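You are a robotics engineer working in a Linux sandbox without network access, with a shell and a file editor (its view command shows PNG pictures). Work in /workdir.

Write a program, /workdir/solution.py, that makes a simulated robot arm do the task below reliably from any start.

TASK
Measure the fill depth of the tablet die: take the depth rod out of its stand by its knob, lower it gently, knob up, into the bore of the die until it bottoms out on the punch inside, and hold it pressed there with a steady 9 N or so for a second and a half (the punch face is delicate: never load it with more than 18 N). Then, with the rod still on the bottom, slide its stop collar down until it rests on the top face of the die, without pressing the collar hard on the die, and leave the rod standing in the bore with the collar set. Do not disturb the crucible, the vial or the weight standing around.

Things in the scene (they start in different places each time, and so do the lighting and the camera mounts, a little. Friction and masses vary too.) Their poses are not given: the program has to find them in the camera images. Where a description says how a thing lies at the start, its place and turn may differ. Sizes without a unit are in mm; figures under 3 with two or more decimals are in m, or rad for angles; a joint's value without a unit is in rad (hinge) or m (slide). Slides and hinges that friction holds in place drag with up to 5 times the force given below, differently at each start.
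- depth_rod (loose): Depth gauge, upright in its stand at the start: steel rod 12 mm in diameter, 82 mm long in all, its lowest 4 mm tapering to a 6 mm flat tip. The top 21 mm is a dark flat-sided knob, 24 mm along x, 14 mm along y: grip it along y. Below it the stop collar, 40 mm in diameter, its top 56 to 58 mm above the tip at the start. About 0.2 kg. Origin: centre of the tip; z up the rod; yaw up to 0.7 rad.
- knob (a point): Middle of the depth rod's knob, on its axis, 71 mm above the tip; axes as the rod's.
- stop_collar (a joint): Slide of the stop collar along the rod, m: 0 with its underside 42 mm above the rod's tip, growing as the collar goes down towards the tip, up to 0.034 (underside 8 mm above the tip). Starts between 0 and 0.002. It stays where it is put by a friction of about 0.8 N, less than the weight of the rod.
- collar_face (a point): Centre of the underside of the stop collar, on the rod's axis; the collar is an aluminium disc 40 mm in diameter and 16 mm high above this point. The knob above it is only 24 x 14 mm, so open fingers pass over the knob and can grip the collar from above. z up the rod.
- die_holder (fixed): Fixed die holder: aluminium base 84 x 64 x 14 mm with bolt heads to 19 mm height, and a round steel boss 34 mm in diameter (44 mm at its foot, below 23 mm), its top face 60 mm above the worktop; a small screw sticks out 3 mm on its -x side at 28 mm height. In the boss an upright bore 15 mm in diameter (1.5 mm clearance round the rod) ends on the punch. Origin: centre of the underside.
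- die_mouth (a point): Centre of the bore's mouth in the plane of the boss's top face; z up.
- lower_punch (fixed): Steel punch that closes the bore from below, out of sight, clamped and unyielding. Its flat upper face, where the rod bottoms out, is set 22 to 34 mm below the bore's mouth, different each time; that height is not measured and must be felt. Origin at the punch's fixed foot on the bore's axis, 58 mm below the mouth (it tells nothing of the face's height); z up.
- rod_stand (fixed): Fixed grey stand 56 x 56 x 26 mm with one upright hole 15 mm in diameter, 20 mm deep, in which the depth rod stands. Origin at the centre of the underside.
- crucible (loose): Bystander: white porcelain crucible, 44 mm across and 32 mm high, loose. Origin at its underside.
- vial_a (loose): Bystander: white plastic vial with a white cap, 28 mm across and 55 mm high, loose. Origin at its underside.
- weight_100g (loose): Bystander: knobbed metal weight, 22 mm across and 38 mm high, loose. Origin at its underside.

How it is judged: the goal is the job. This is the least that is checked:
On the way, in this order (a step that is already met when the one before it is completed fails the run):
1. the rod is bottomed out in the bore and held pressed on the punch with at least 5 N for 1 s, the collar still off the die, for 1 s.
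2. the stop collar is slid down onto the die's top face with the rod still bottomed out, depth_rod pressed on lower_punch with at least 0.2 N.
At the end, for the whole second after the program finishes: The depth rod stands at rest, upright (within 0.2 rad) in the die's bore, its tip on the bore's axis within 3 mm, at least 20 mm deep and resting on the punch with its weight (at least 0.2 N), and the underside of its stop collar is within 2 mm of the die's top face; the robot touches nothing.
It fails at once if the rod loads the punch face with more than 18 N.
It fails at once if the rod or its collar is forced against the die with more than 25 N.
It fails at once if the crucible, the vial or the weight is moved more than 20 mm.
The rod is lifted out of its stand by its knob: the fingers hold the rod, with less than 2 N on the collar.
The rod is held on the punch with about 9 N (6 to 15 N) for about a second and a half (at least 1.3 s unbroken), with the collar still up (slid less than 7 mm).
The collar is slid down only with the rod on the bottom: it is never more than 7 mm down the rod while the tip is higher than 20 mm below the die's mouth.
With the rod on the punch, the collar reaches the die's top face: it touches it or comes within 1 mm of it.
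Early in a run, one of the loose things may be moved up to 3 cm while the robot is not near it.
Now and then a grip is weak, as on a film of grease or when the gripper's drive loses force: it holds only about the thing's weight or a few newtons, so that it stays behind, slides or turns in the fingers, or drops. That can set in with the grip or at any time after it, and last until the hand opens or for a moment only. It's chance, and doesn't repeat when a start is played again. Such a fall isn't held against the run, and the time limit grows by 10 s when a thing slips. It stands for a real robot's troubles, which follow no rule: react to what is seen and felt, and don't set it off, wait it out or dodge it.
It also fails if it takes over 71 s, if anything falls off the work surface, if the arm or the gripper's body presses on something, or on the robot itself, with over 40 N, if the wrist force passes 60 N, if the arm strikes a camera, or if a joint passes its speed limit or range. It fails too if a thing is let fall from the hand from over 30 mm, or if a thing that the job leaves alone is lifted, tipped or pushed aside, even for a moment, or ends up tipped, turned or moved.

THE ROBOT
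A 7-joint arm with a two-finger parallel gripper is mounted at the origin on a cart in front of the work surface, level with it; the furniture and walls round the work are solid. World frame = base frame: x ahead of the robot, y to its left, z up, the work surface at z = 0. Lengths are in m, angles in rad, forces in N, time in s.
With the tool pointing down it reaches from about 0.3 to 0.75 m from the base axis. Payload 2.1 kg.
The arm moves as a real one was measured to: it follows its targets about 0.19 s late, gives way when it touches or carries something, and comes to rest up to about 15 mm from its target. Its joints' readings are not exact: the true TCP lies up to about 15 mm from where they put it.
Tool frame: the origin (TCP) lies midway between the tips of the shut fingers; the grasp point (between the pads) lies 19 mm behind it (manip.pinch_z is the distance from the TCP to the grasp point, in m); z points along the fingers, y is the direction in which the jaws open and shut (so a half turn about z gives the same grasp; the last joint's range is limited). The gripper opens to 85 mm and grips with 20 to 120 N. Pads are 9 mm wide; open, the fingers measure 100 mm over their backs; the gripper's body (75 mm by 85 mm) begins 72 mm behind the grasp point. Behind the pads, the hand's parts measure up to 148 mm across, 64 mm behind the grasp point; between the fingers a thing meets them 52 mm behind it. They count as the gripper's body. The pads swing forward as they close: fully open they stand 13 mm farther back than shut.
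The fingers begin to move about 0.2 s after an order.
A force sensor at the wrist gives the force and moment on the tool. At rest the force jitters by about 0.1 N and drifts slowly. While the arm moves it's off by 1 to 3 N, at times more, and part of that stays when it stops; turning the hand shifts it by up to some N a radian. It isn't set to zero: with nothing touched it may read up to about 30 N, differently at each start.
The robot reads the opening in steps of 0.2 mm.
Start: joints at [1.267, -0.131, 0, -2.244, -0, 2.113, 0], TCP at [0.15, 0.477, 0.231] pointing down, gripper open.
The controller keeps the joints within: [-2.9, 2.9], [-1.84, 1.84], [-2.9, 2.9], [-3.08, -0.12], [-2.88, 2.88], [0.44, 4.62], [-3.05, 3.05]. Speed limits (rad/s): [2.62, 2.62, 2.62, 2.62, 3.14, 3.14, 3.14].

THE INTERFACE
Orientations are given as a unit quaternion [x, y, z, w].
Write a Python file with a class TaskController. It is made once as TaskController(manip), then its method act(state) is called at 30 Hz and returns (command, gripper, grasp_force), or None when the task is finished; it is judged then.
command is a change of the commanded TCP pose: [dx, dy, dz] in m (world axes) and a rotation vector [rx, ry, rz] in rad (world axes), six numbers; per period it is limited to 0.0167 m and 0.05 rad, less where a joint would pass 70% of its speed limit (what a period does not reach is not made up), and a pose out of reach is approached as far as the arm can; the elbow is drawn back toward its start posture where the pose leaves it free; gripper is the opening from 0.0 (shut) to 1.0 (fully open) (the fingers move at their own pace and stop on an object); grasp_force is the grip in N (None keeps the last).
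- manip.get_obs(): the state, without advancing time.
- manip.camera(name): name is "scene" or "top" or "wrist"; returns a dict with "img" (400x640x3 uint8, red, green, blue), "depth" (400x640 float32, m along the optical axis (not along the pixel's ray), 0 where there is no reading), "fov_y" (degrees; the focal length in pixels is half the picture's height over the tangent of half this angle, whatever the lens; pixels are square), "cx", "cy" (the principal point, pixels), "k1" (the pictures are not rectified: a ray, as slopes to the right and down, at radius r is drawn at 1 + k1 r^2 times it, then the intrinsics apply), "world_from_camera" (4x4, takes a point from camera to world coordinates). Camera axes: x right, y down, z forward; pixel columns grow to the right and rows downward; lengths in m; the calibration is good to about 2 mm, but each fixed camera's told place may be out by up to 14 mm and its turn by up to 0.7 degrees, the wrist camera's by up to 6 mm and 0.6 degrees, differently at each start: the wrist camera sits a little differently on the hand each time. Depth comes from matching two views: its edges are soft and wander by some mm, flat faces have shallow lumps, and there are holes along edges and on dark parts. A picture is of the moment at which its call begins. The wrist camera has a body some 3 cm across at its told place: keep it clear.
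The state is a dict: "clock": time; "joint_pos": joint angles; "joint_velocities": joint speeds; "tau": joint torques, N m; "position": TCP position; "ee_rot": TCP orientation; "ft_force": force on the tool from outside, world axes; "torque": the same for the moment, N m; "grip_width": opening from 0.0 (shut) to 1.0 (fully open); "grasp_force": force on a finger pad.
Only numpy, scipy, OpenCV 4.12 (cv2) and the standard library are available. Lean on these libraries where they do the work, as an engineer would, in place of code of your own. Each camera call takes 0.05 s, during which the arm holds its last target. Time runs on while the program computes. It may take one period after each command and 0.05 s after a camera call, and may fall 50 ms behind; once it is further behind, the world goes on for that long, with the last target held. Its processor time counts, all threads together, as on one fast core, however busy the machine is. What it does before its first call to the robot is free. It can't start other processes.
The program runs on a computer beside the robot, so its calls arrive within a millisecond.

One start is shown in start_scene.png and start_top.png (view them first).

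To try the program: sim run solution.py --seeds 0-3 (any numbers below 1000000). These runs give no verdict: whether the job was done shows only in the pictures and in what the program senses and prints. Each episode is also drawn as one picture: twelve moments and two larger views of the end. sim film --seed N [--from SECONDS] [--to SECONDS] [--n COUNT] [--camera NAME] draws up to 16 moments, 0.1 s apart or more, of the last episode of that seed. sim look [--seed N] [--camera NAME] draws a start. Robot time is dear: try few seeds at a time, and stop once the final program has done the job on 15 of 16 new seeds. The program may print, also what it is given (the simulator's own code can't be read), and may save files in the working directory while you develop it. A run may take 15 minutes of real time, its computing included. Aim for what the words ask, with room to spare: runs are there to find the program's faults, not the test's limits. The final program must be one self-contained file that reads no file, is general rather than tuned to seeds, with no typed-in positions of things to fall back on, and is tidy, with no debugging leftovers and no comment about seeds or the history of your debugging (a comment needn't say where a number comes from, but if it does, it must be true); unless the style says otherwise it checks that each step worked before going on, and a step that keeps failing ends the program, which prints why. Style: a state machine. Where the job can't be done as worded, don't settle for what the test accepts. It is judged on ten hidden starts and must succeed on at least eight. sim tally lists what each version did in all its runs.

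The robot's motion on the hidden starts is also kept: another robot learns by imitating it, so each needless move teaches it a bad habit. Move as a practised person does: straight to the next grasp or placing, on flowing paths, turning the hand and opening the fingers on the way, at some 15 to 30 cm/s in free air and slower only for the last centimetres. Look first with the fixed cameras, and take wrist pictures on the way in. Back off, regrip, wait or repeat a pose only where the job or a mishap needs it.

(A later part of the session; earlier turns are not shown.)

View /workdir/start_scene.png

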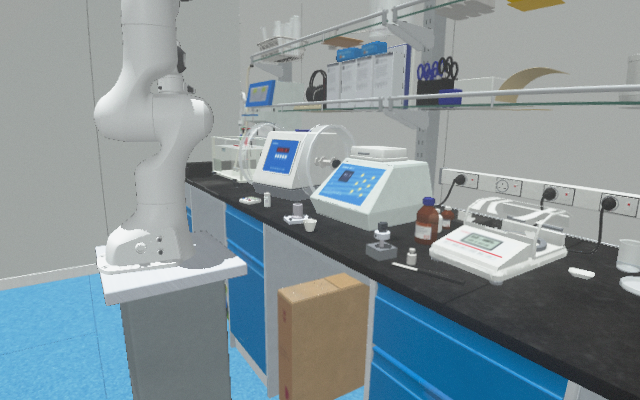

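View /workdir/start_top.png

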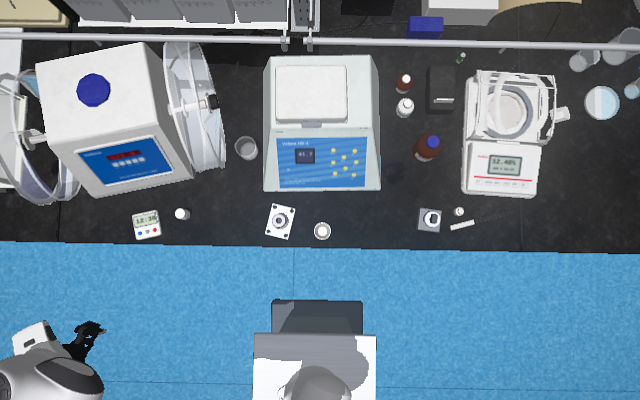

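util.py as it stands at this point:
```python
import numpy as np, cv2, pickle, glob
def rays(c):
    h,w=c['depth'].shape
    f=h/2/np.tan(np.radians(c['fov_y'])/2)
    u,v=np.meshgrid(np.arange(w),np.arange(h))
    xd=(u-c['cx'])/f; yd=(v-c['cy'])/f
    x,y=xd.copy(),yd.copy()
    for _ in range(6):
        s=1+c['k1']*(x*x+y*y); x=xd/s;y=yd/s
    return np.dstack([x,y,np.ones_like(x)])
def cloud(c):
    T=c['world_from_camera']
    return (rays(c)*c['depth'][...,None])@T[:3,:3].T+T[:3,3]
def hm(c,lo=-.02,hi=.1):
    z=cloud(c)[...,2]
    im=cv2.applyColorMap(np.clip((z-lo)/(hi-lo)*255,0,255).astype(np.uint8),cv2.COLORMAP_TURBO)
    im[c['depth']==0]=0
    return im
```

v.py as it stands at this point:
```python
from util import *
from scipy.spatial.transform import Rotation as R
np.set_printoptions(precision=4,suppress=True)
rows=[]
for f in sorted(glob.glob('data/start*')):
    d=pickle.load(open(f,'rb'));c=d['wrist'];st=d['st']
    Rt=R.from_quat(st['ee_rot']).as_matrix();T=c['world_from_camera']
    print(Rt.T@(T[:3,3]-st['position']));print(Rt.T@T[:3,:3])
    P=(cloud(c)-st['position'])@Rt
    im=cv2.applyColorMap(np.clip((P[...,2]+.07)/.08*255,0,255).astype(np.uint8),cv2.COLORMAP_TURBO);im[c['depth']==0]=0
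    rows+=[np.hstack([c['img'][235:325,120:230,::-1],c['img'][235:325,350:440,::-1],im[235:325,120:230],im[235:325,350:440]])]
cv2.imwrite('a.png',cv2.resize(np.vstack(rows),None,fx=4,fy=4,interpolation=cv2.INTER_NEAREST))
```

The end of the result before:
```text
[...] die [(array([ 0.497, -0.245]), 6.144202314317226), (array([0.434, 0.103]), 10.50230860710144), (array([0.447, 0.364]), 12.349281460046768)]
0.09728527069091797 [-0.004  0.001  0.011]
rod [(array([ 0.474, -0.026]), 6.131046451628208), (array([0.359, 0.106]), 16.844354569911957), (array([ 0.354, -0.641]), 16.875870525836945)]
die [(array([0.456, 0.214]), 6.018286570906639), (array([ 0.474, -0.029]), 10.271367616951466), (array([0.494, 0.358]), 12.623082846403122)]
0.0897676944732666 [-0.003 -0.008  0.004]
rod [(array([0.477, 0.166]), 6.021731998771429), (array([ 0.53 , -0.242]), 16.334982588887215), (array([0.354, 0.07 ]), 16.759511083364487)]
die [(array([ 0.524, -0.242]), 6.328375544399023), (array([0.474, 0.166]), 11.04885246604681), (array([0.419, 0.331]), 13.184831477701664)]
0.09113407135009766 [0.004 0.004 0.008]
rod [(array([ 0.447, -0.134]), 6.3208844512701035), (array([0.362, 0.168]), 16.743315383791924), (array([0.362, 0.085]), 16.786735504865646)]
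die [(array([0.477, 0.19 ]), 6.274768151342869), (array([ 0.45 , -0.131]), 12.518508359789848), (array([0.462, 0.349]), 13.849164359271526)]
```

```bash
cd /workdir; cat > head.py <<'E'
import numpy as np, pickle, time, os, cv2
from scipy.spatial.transform import Rotation as R
E
cat > body.py <<'E'
def Rd(y): return R.from_euler('z',y)*R.from_euler('x',np.pi)
class TaskController:
    def __init__(s, manip):
        s.m=manip; s.g=s.run(); s.log=[]; s.pics=[]; s.grip=1.0
    def act(s, st):
        s.st=st
        if not s.log: s.p=st['position'].copy(); s.r=R.from_quat(st['ee_rot'])
        try: p,r=next(s.g)
        except StopIteration:
            pickle.dump(dict(log=s.log,pics=s.pics,top=s.top),open(f'data/ex_{time.time_ns()%100000}.pkl','wb')); return None
        d=np.r_[p-s.p,(r*s.r.inv()).as_rotvec()]; s.p=p.copy(); s.r=r
        s.log.append(dict(st,cmd=p.copy(),cr=r.as_quat(),g=s.grip))
        return d,s.grip,40
    def pic(s,tag):
        st=s.m.get_obs(); c=s.m.camera('wrist'); s.pics.append((tag,st,c)); return c
    def go(s,p,yaw,T,tag=None,arc=False,every=12):
        p0=s.p.copy(); r0=s.r; dr=(Rd(yaw)*r0.inv()).as_rotvec(); n=int(T*30); p=np.array(p)
        for i in range(1,n+1):
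            u=i/n; u=u*u*(3-2*u)
            q=p0+(p-p0)*u
            if arc:
                a=np.arctan2(p0[1],p0[0])*(1-u)+u*np.arctan2(p[1],p[0]); rr=np.hypot(*p0[:2])*(1-u)+u*np.hypot(*p[:2]); q[:2]=rr*np.cos(a),rr*np.sin(a)
            if tag and i%every==0: s.pic(tag)
            yield q,R.from_rotvec(dr*u)*r0
    def wait(s,T):
        for i in range(int(T*30)): yield s.p,s.r
    def run(s):
        s.pic('start'); s.top=s.m.camera('top'); o,pl=survey(s.top); rod=o['rod'][0][0]; die=o['die'][0][0]; print(o)
        s.grip=.5
        yield from s.go([*rod,.18],0,3,'torod',True)
        yield from s.wait(.7); s.pic('rod18')
        yield from s.go([*rod,.125],0,.8)
        yield from s.wait(.7); s.pic('rod12')
        yield from s.go([*rod,.16],0,.5)
        s.grip=.12
        yield from s.go([*die,.16],0,2,'todie')
        yield from s.wait(.7); s.pic('die16')
        yield from s.go([*die,.11],0,.8)
        yield from s.wait(.7); c=s.pic('die11')
        P=cloud(c)[c['depth']>0]; P=P[(np.hypot(*(P[:,:2]-die).T)<.04)&(P[:,2]<.08)]
        zt=np.percentile(P[:,2],93); d=P[P[:,2]>zt-.004].mean(0); print(d)
        e=s.p-s.st['position']
        yield from s.go(d+e+[0,0,.02],0,.8)
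        yield from s.wait(.5)
        for ax in (0,1):
            for sg in (1,-1):
                yield from s.go(s.p+np.eye(3)[ax]*.004*sg,0,.6)
                yield from s.wait(.4)
        s.pic('die08')
        f0=s.st['ft_force'][2]
        for i in range(200):
            if s.st['ft_force'][2]-f0>9: break
            yield s.p-[0,0,.008/30],s.r
        yield from s.wait(1.5); s.pic('touch')
        yield from s.go(s.p+[0,0,.02],0,2)
        yield from s.wait(.5)
E
(cat head.py util.py; sed -n '/^CELL/,/^if __name/p' coarse.py | head -n -1; cat body.py) > ex.py; sim run ex.py --seeds 0-1; ls data pics
```

```text
seed 0: ran (26.17 s, 0.07 s of it while the program computed)
  peaks (forces smoothed over 0.04 s; joint_speed as a share of its limit): {'wrist_N': 10.2, 'joint_speed': 0.17}
  printed:
    {'rod': [(array([ 0.4735, -0.0265]), 6.131046451628208), (array([0.3595, 0.1055]), 16.844354569911957), (array([ 0.3535, -0.6415]), 16.875870525836945)], 'die': [(array([0.4555, 0.2135]), 6.018286570906639), (array([ 0.4735, -0.0295]), 10.271367616951466), (array([0.4945, 0.3575]), 12.623082846403122)]}
    [0.45883441 0.21358737 0.0688493 ]
seed 1: ran (26.03 s)
  peaks (forces smoothed over 0.04 s; joint_speed as a share of its limit): {'wrist_N': 10.24, 'joint_speed': 0.18}
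  printed:
    {'rod': [(array([0.4345, 0.1025]), 6.432520225644112), (array([ 0.5005, -0.2455]), 15.228956937789917), (array([0.3445, 0.0125]), 16.75196923315525)], 'die': [(array([ 0.4975, -0.2455]), 6.144202314317226), (array([0.4345, 0.1025]), 10.50230860710144), (array([0.4465, 0.3635]), 12.349281460046768)]}
    [ 0.50390073 -0.27312903  0.06552913]
seed 0 drawn, picture: /workdir/pics/film_6_0.png
seed 1 drawn, picture: /workdir/pics/film_6_1.png
2 run
data:
ex_10157.pkl
ex_87221.pkl
start0_9862.pkl
start1_630.pkl
start2_7961.pkl
start3_5200.pkl

pics:
film_6_0.png
film_6_1.png
look_1.png
look_10.png
look_11.png
look_12.png
look_2.png
look_3.png
look_4.png
look_5.png
look_6.png
look_7.png
look_8.png
look_9.png
```

```bash
cd /workdir; python3 -c "import matplotlib; print(matplotlib.__version__)"; cat > v.py <<'E'
from util import *
for n,f in enumerate(sorted(glob.glob('data/ex_*'))):
    d=pickle.load(open(f,'rb'))
    print(f,[(t,round(s['clock'],2)) for t,s,c in d['pics']])
    ims=[c['img'][...,::-1] for t,s,c in d['pics']][-15:]
    cv2.imwrite(f'a{n}.png',np.vstack([np.hstack(ims[i:i+3]) for i in range(0,15,3)]))
E
python3 v.py
```

View /workdir/a0.png

View /workdir/a1.png

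```text
data/ex_10157.pkl [('start', 0.0), ('torod', 0.47), ('torod', 0.92), ('torod', 1.37), ('torod', 1.82), ('torod', 2.27), ('torod', 2.72), ('torod', 3.17), ('rod18', 4.15), ('rod12', 5.7), ('todie', 6.62), ('todie', 7.07), ('todie', 7.52), ('todie', 7.97), ('todie', 8.42), ('die16', 9.2), ('die11', 10.75), ('die08', 16.1), ('touch', 22.18)]
data/ex_87221.pkl [('start', 0.0), ('torod', 0.54), ('torod', 0.99), ('torod', 1.44), ('torod', 1.89), ('torod', 2.34), ('torod', 2.79), ('torod', 3.24), ('rod18', 4.22), ('rod12', 5.78), ('todie', 6.69), ('todie', 7.14), ('todie', 7.59), ('todie', 8.04), ('todie', 8.49), ('die16', 9.28), ('die11', 10.82), ('die08', 16.18), ('touch', 22.32)]
Traceback (most recent call last):
  File "<string>", line 1, in <module>
    import matplotlib; print(matplotlib.__version__)
    ^^^^^^^^^^^^^^^^^
ModuleNotFoundError: No module named 'matplotlib'
```

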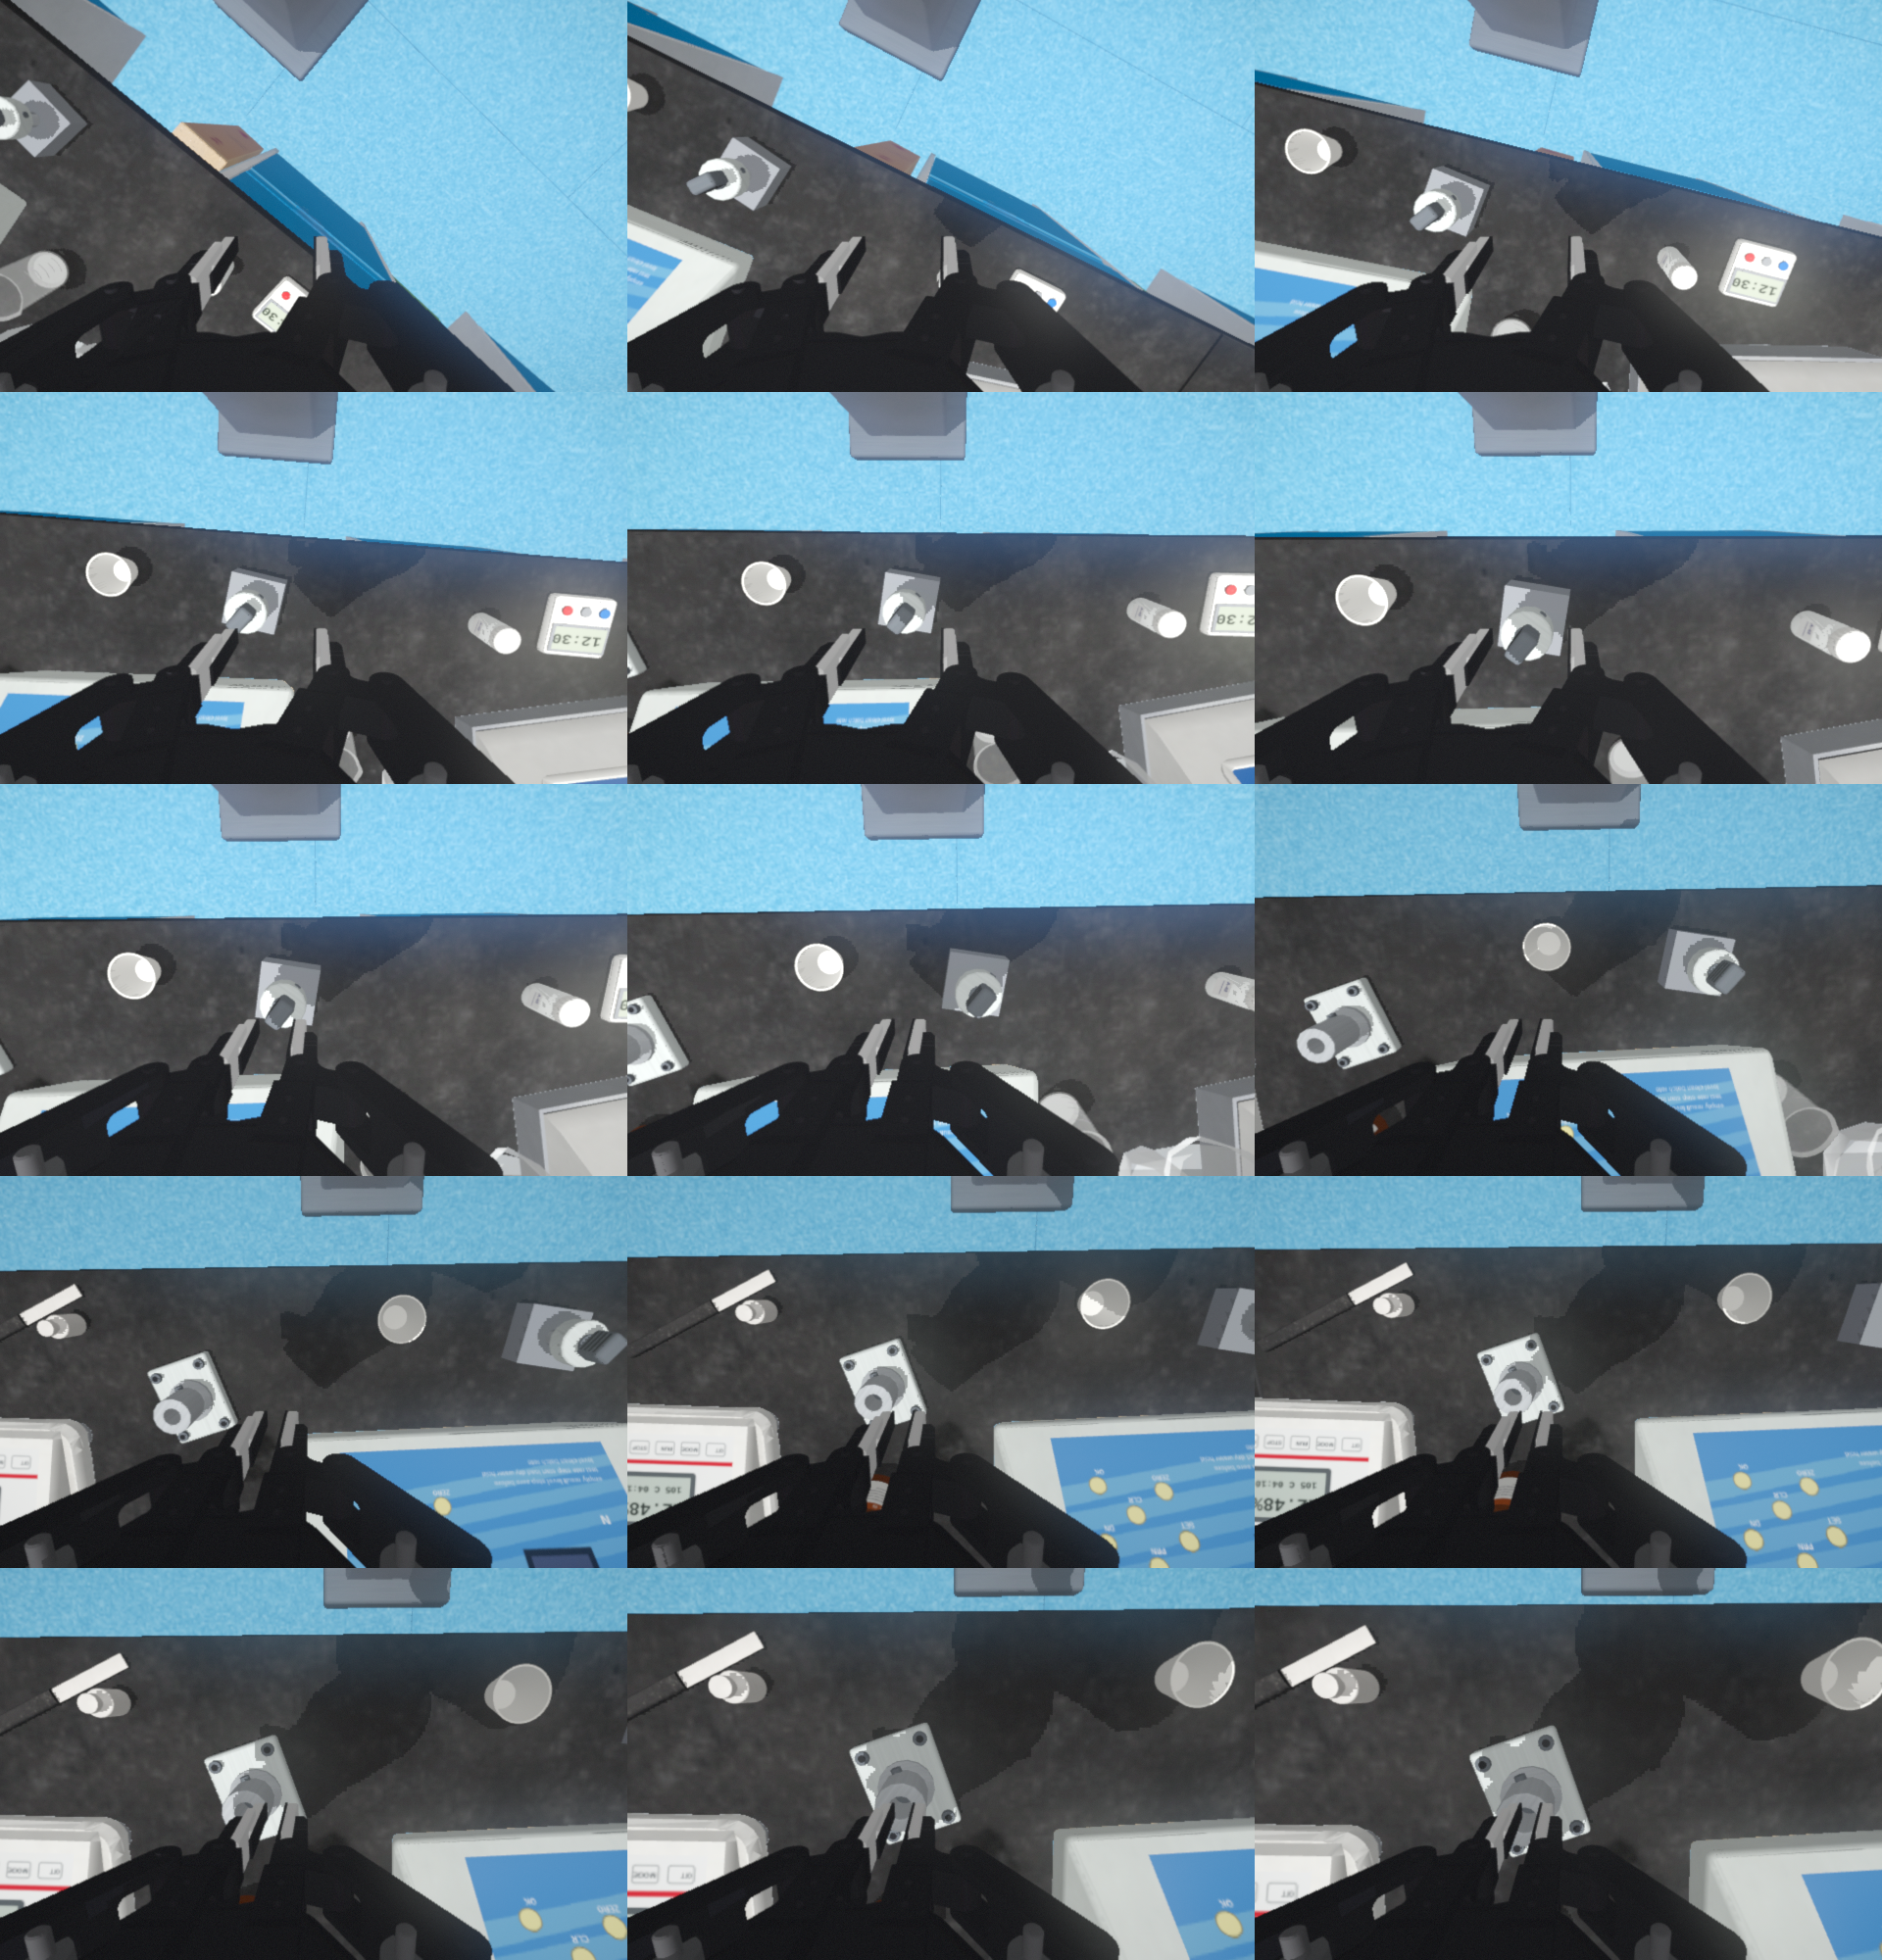

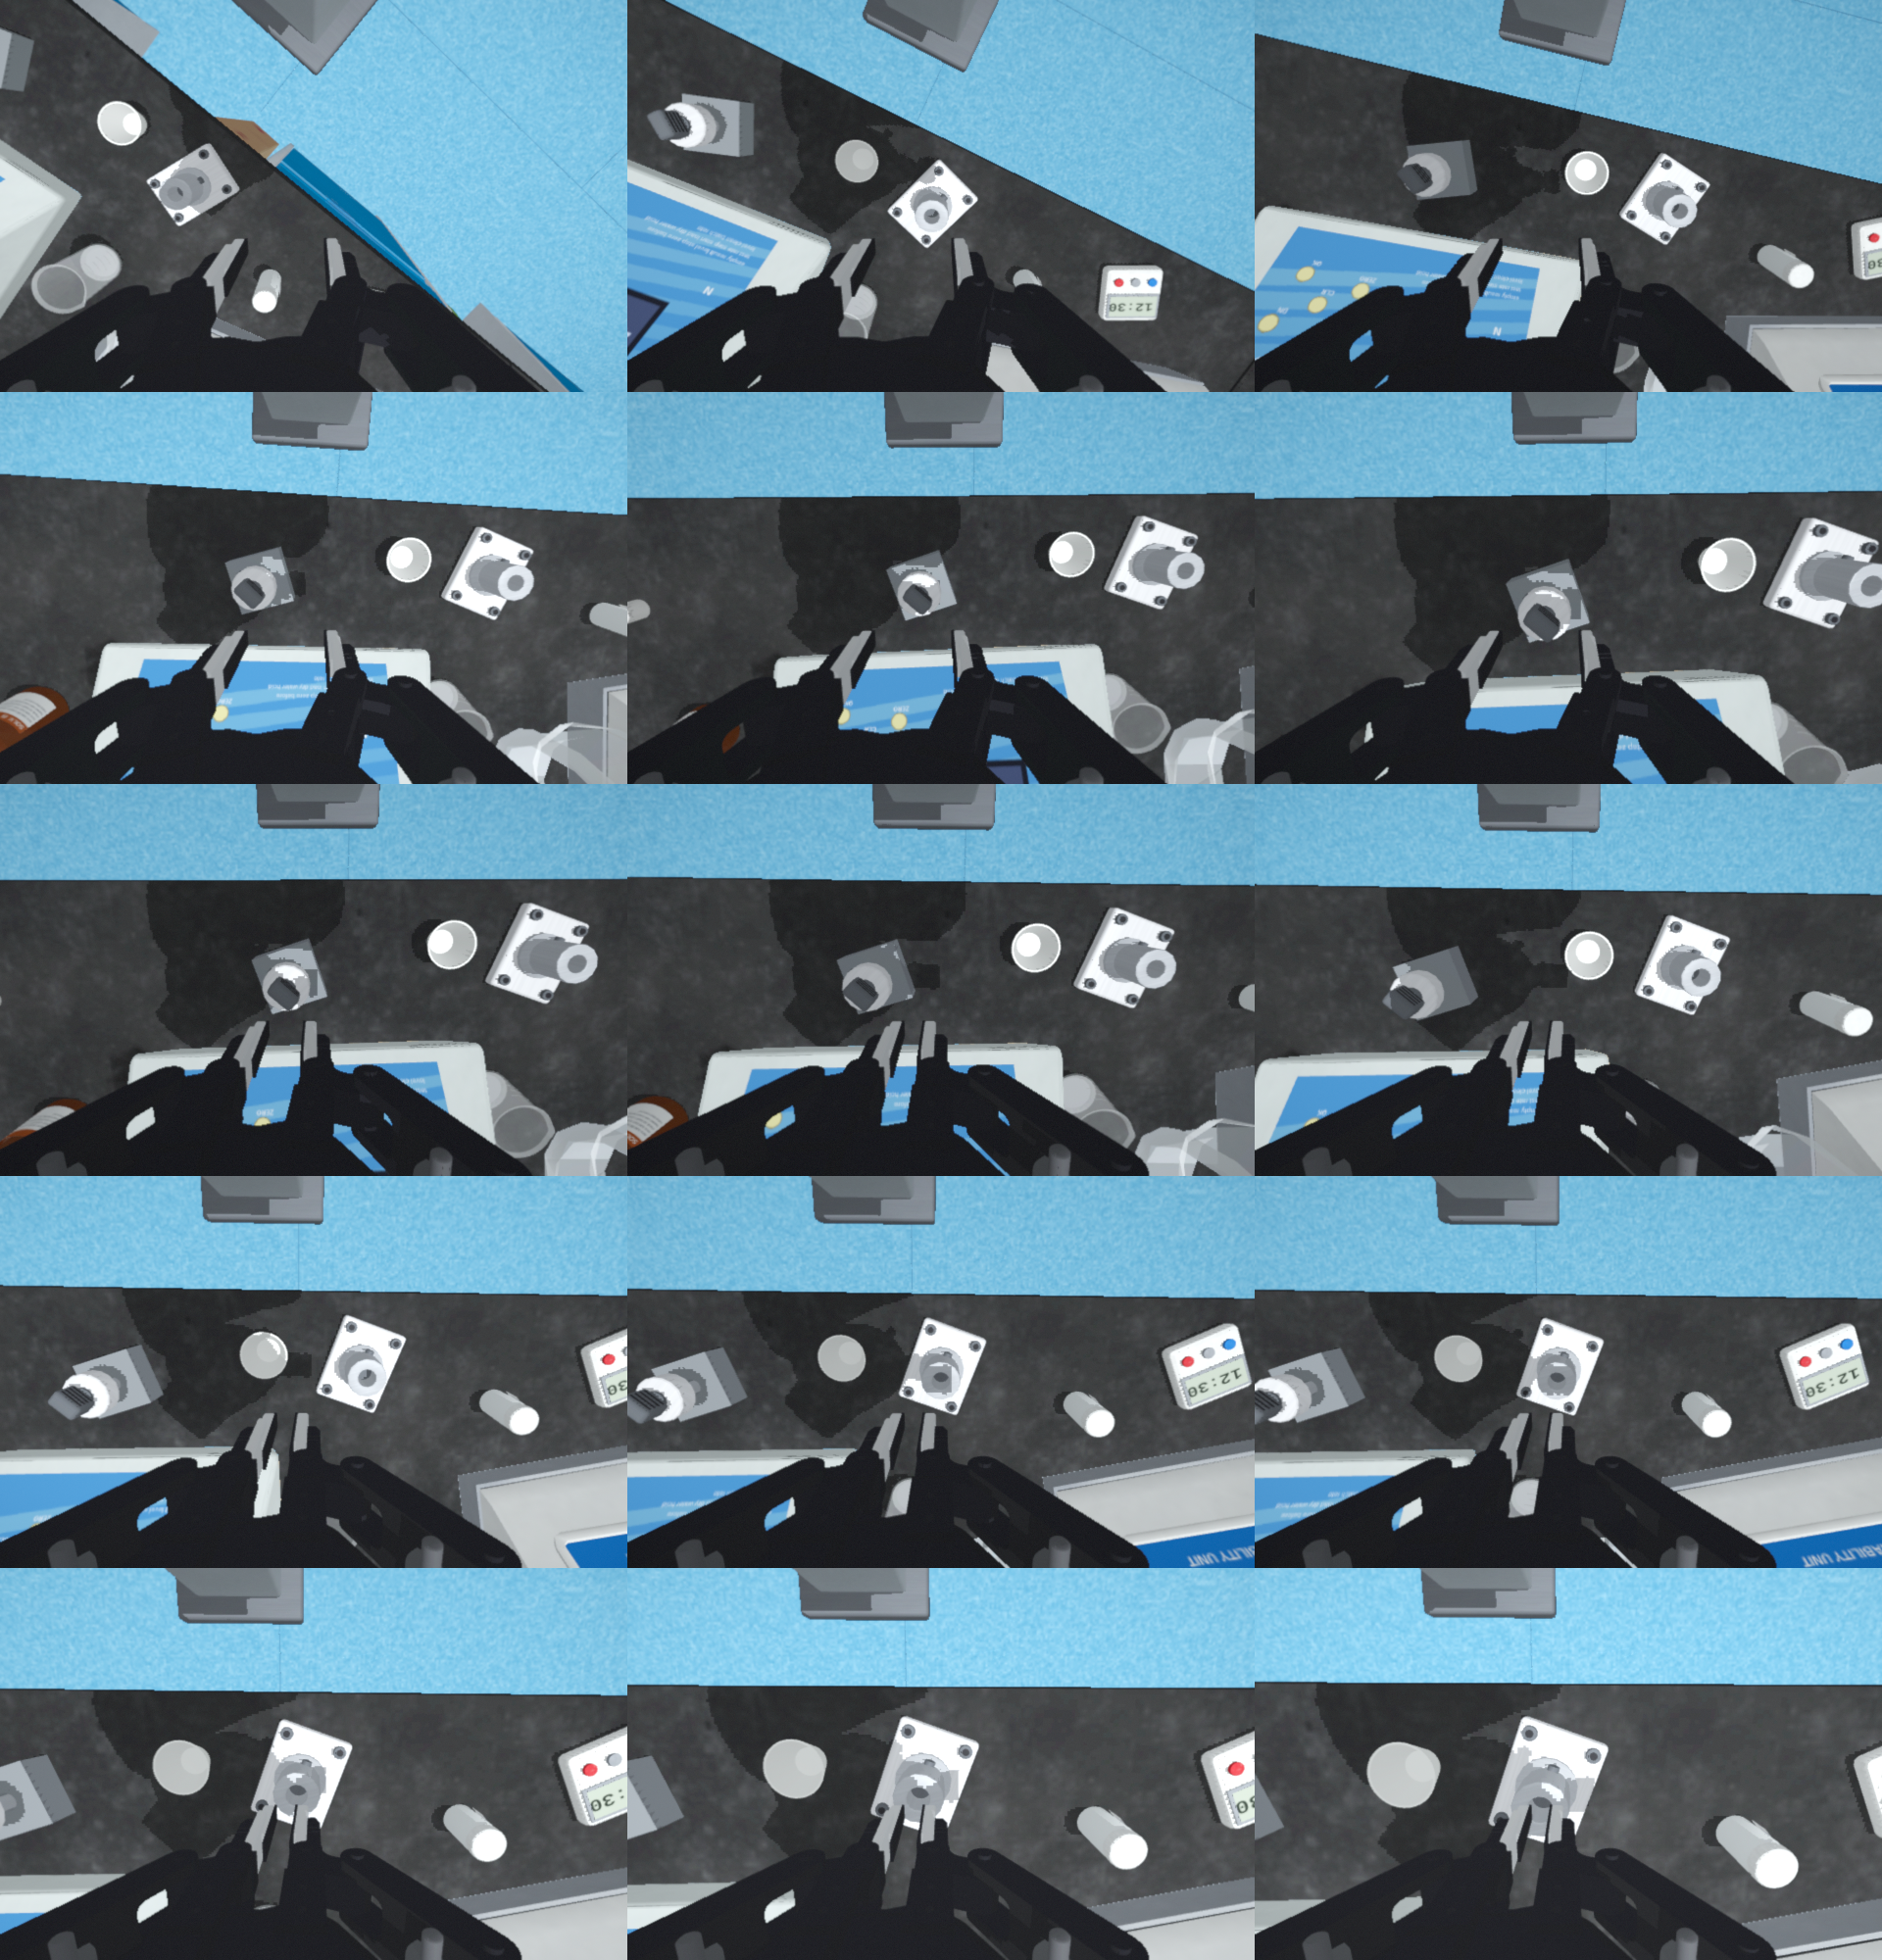

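```bash
cd /workdir; cat >> util.py <<'E'
def plot(t,panels,fn,W=1700,Hh=230):
    out=[];cols=[(0,0,220),(0,150,0),(220,0,0),(0,150,200),(150,0,150),(0,0,0)]
    t=np.asarray(t)
    for name,Y in panels:
        Y=np.asarray(Y,float).reshape(len(t),-1);im=np.full((Hh,W,3),255,np.uint8)
        lo,hi=np.nanmin(Y),np.nanmax(Y)+1e-9
        X=lambda a:(60+(a-t[0])/(t[-1]-t[0])*(W-70)); Z=lambda a:(Hh-15-(a-lo)/(hi-lo)*(Hh-30))
        st=10**np.floor(np.log10((hi-lo)/2)); st*=[1,2,5][int((hi-lo)/st>8)+int((hi-lo)/st>16)]
        for g in np.arange(np.ceil(lo/st)*st,hi,st):
            cv2.line(im,(60,int(Z(g))),(W,int(Z(g))),(220,220,220));cv2.putText(im,f'{g:.4g}',(0,int(Z(g))+4),0,.4,(0,0,0))
        for g in np.arange(np.ceil(t[0]),t[-1]):
            cv2.line(im,(int(X(g)),0),(int(X(g)),Hh),(220,220,220));cv2.putText(im,f'{g:.0f}',(int(X(g)),Hh-2),0,.4,(0,0,0))
        for k in range(Y.shape[1]):
            cv2.polylines(im,[np.c_[X(t)*8,Z(np.nan_to_num(Y[:,k]))*8].astype(np.int32)],False,cols[k],1,cv2.LINE_AA,3)
        cv2.putText(im,name,(70,14),0,.5,(0,0,0));out.append(im)
    cv2.imwrite(fn,np.vstack(out))
E
cat > v.py <<'E'
from util import *
from scipy.spatial.transform import Rotation as R
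rows=[]
for n,f in enumerate(sorted(glob.glob('data/ex_*'))):
    d=pickle.load(open(f,'rb'));L=d['log'];g=lambda k:np.array([l[k] for l in L])
    t=g('clock');p=g('position');c=g('cmd');F=g('ft_force');F=F-F[0]
    er=(R.from_quat(g('ee_rot'))*R.from_quat(g('cr')).inv()).as_rotvec()
    k=t>11.8
    plot(t,[('pos-cmd mm',np.clip((p-c)*1e3,-25,25)),('rot err',np.clip(er,-.04,.04)),('F',F),('z',np.c_[p[:,2],c[:,2]]*1e3),('xy rel',np.clip(np.c_[p[:,:2]-p[k][0,:2],c[:,:2]-c[k][0,:2]]*1e3,-5,6)),('grip',np.c_[g('grip_width'),g('g')])],f'a{n}.png')
    for tags in (['rod18','rod12','die16','die11'],):
        r1=[];r2=[]
        for tag,s,c in d['pics']:
            if tag in tags:
                r1.append(c['img'][160:290,220:350,::-1]);r2.append(hm(c,0,.1)[160:290,220:350])
        rows+=[np.hstack(r1),np.hstack(r2)]
cv2.imwrite('b.png',cv2.resize(np.vstack(rows),None,fx=3.5,fy=3.5,interpolation=cv2.INTER_NEAREST))
E
python3 v.py
```

View /workdir/a0.png

View /workdir/a1.png

View /workdir/b.png

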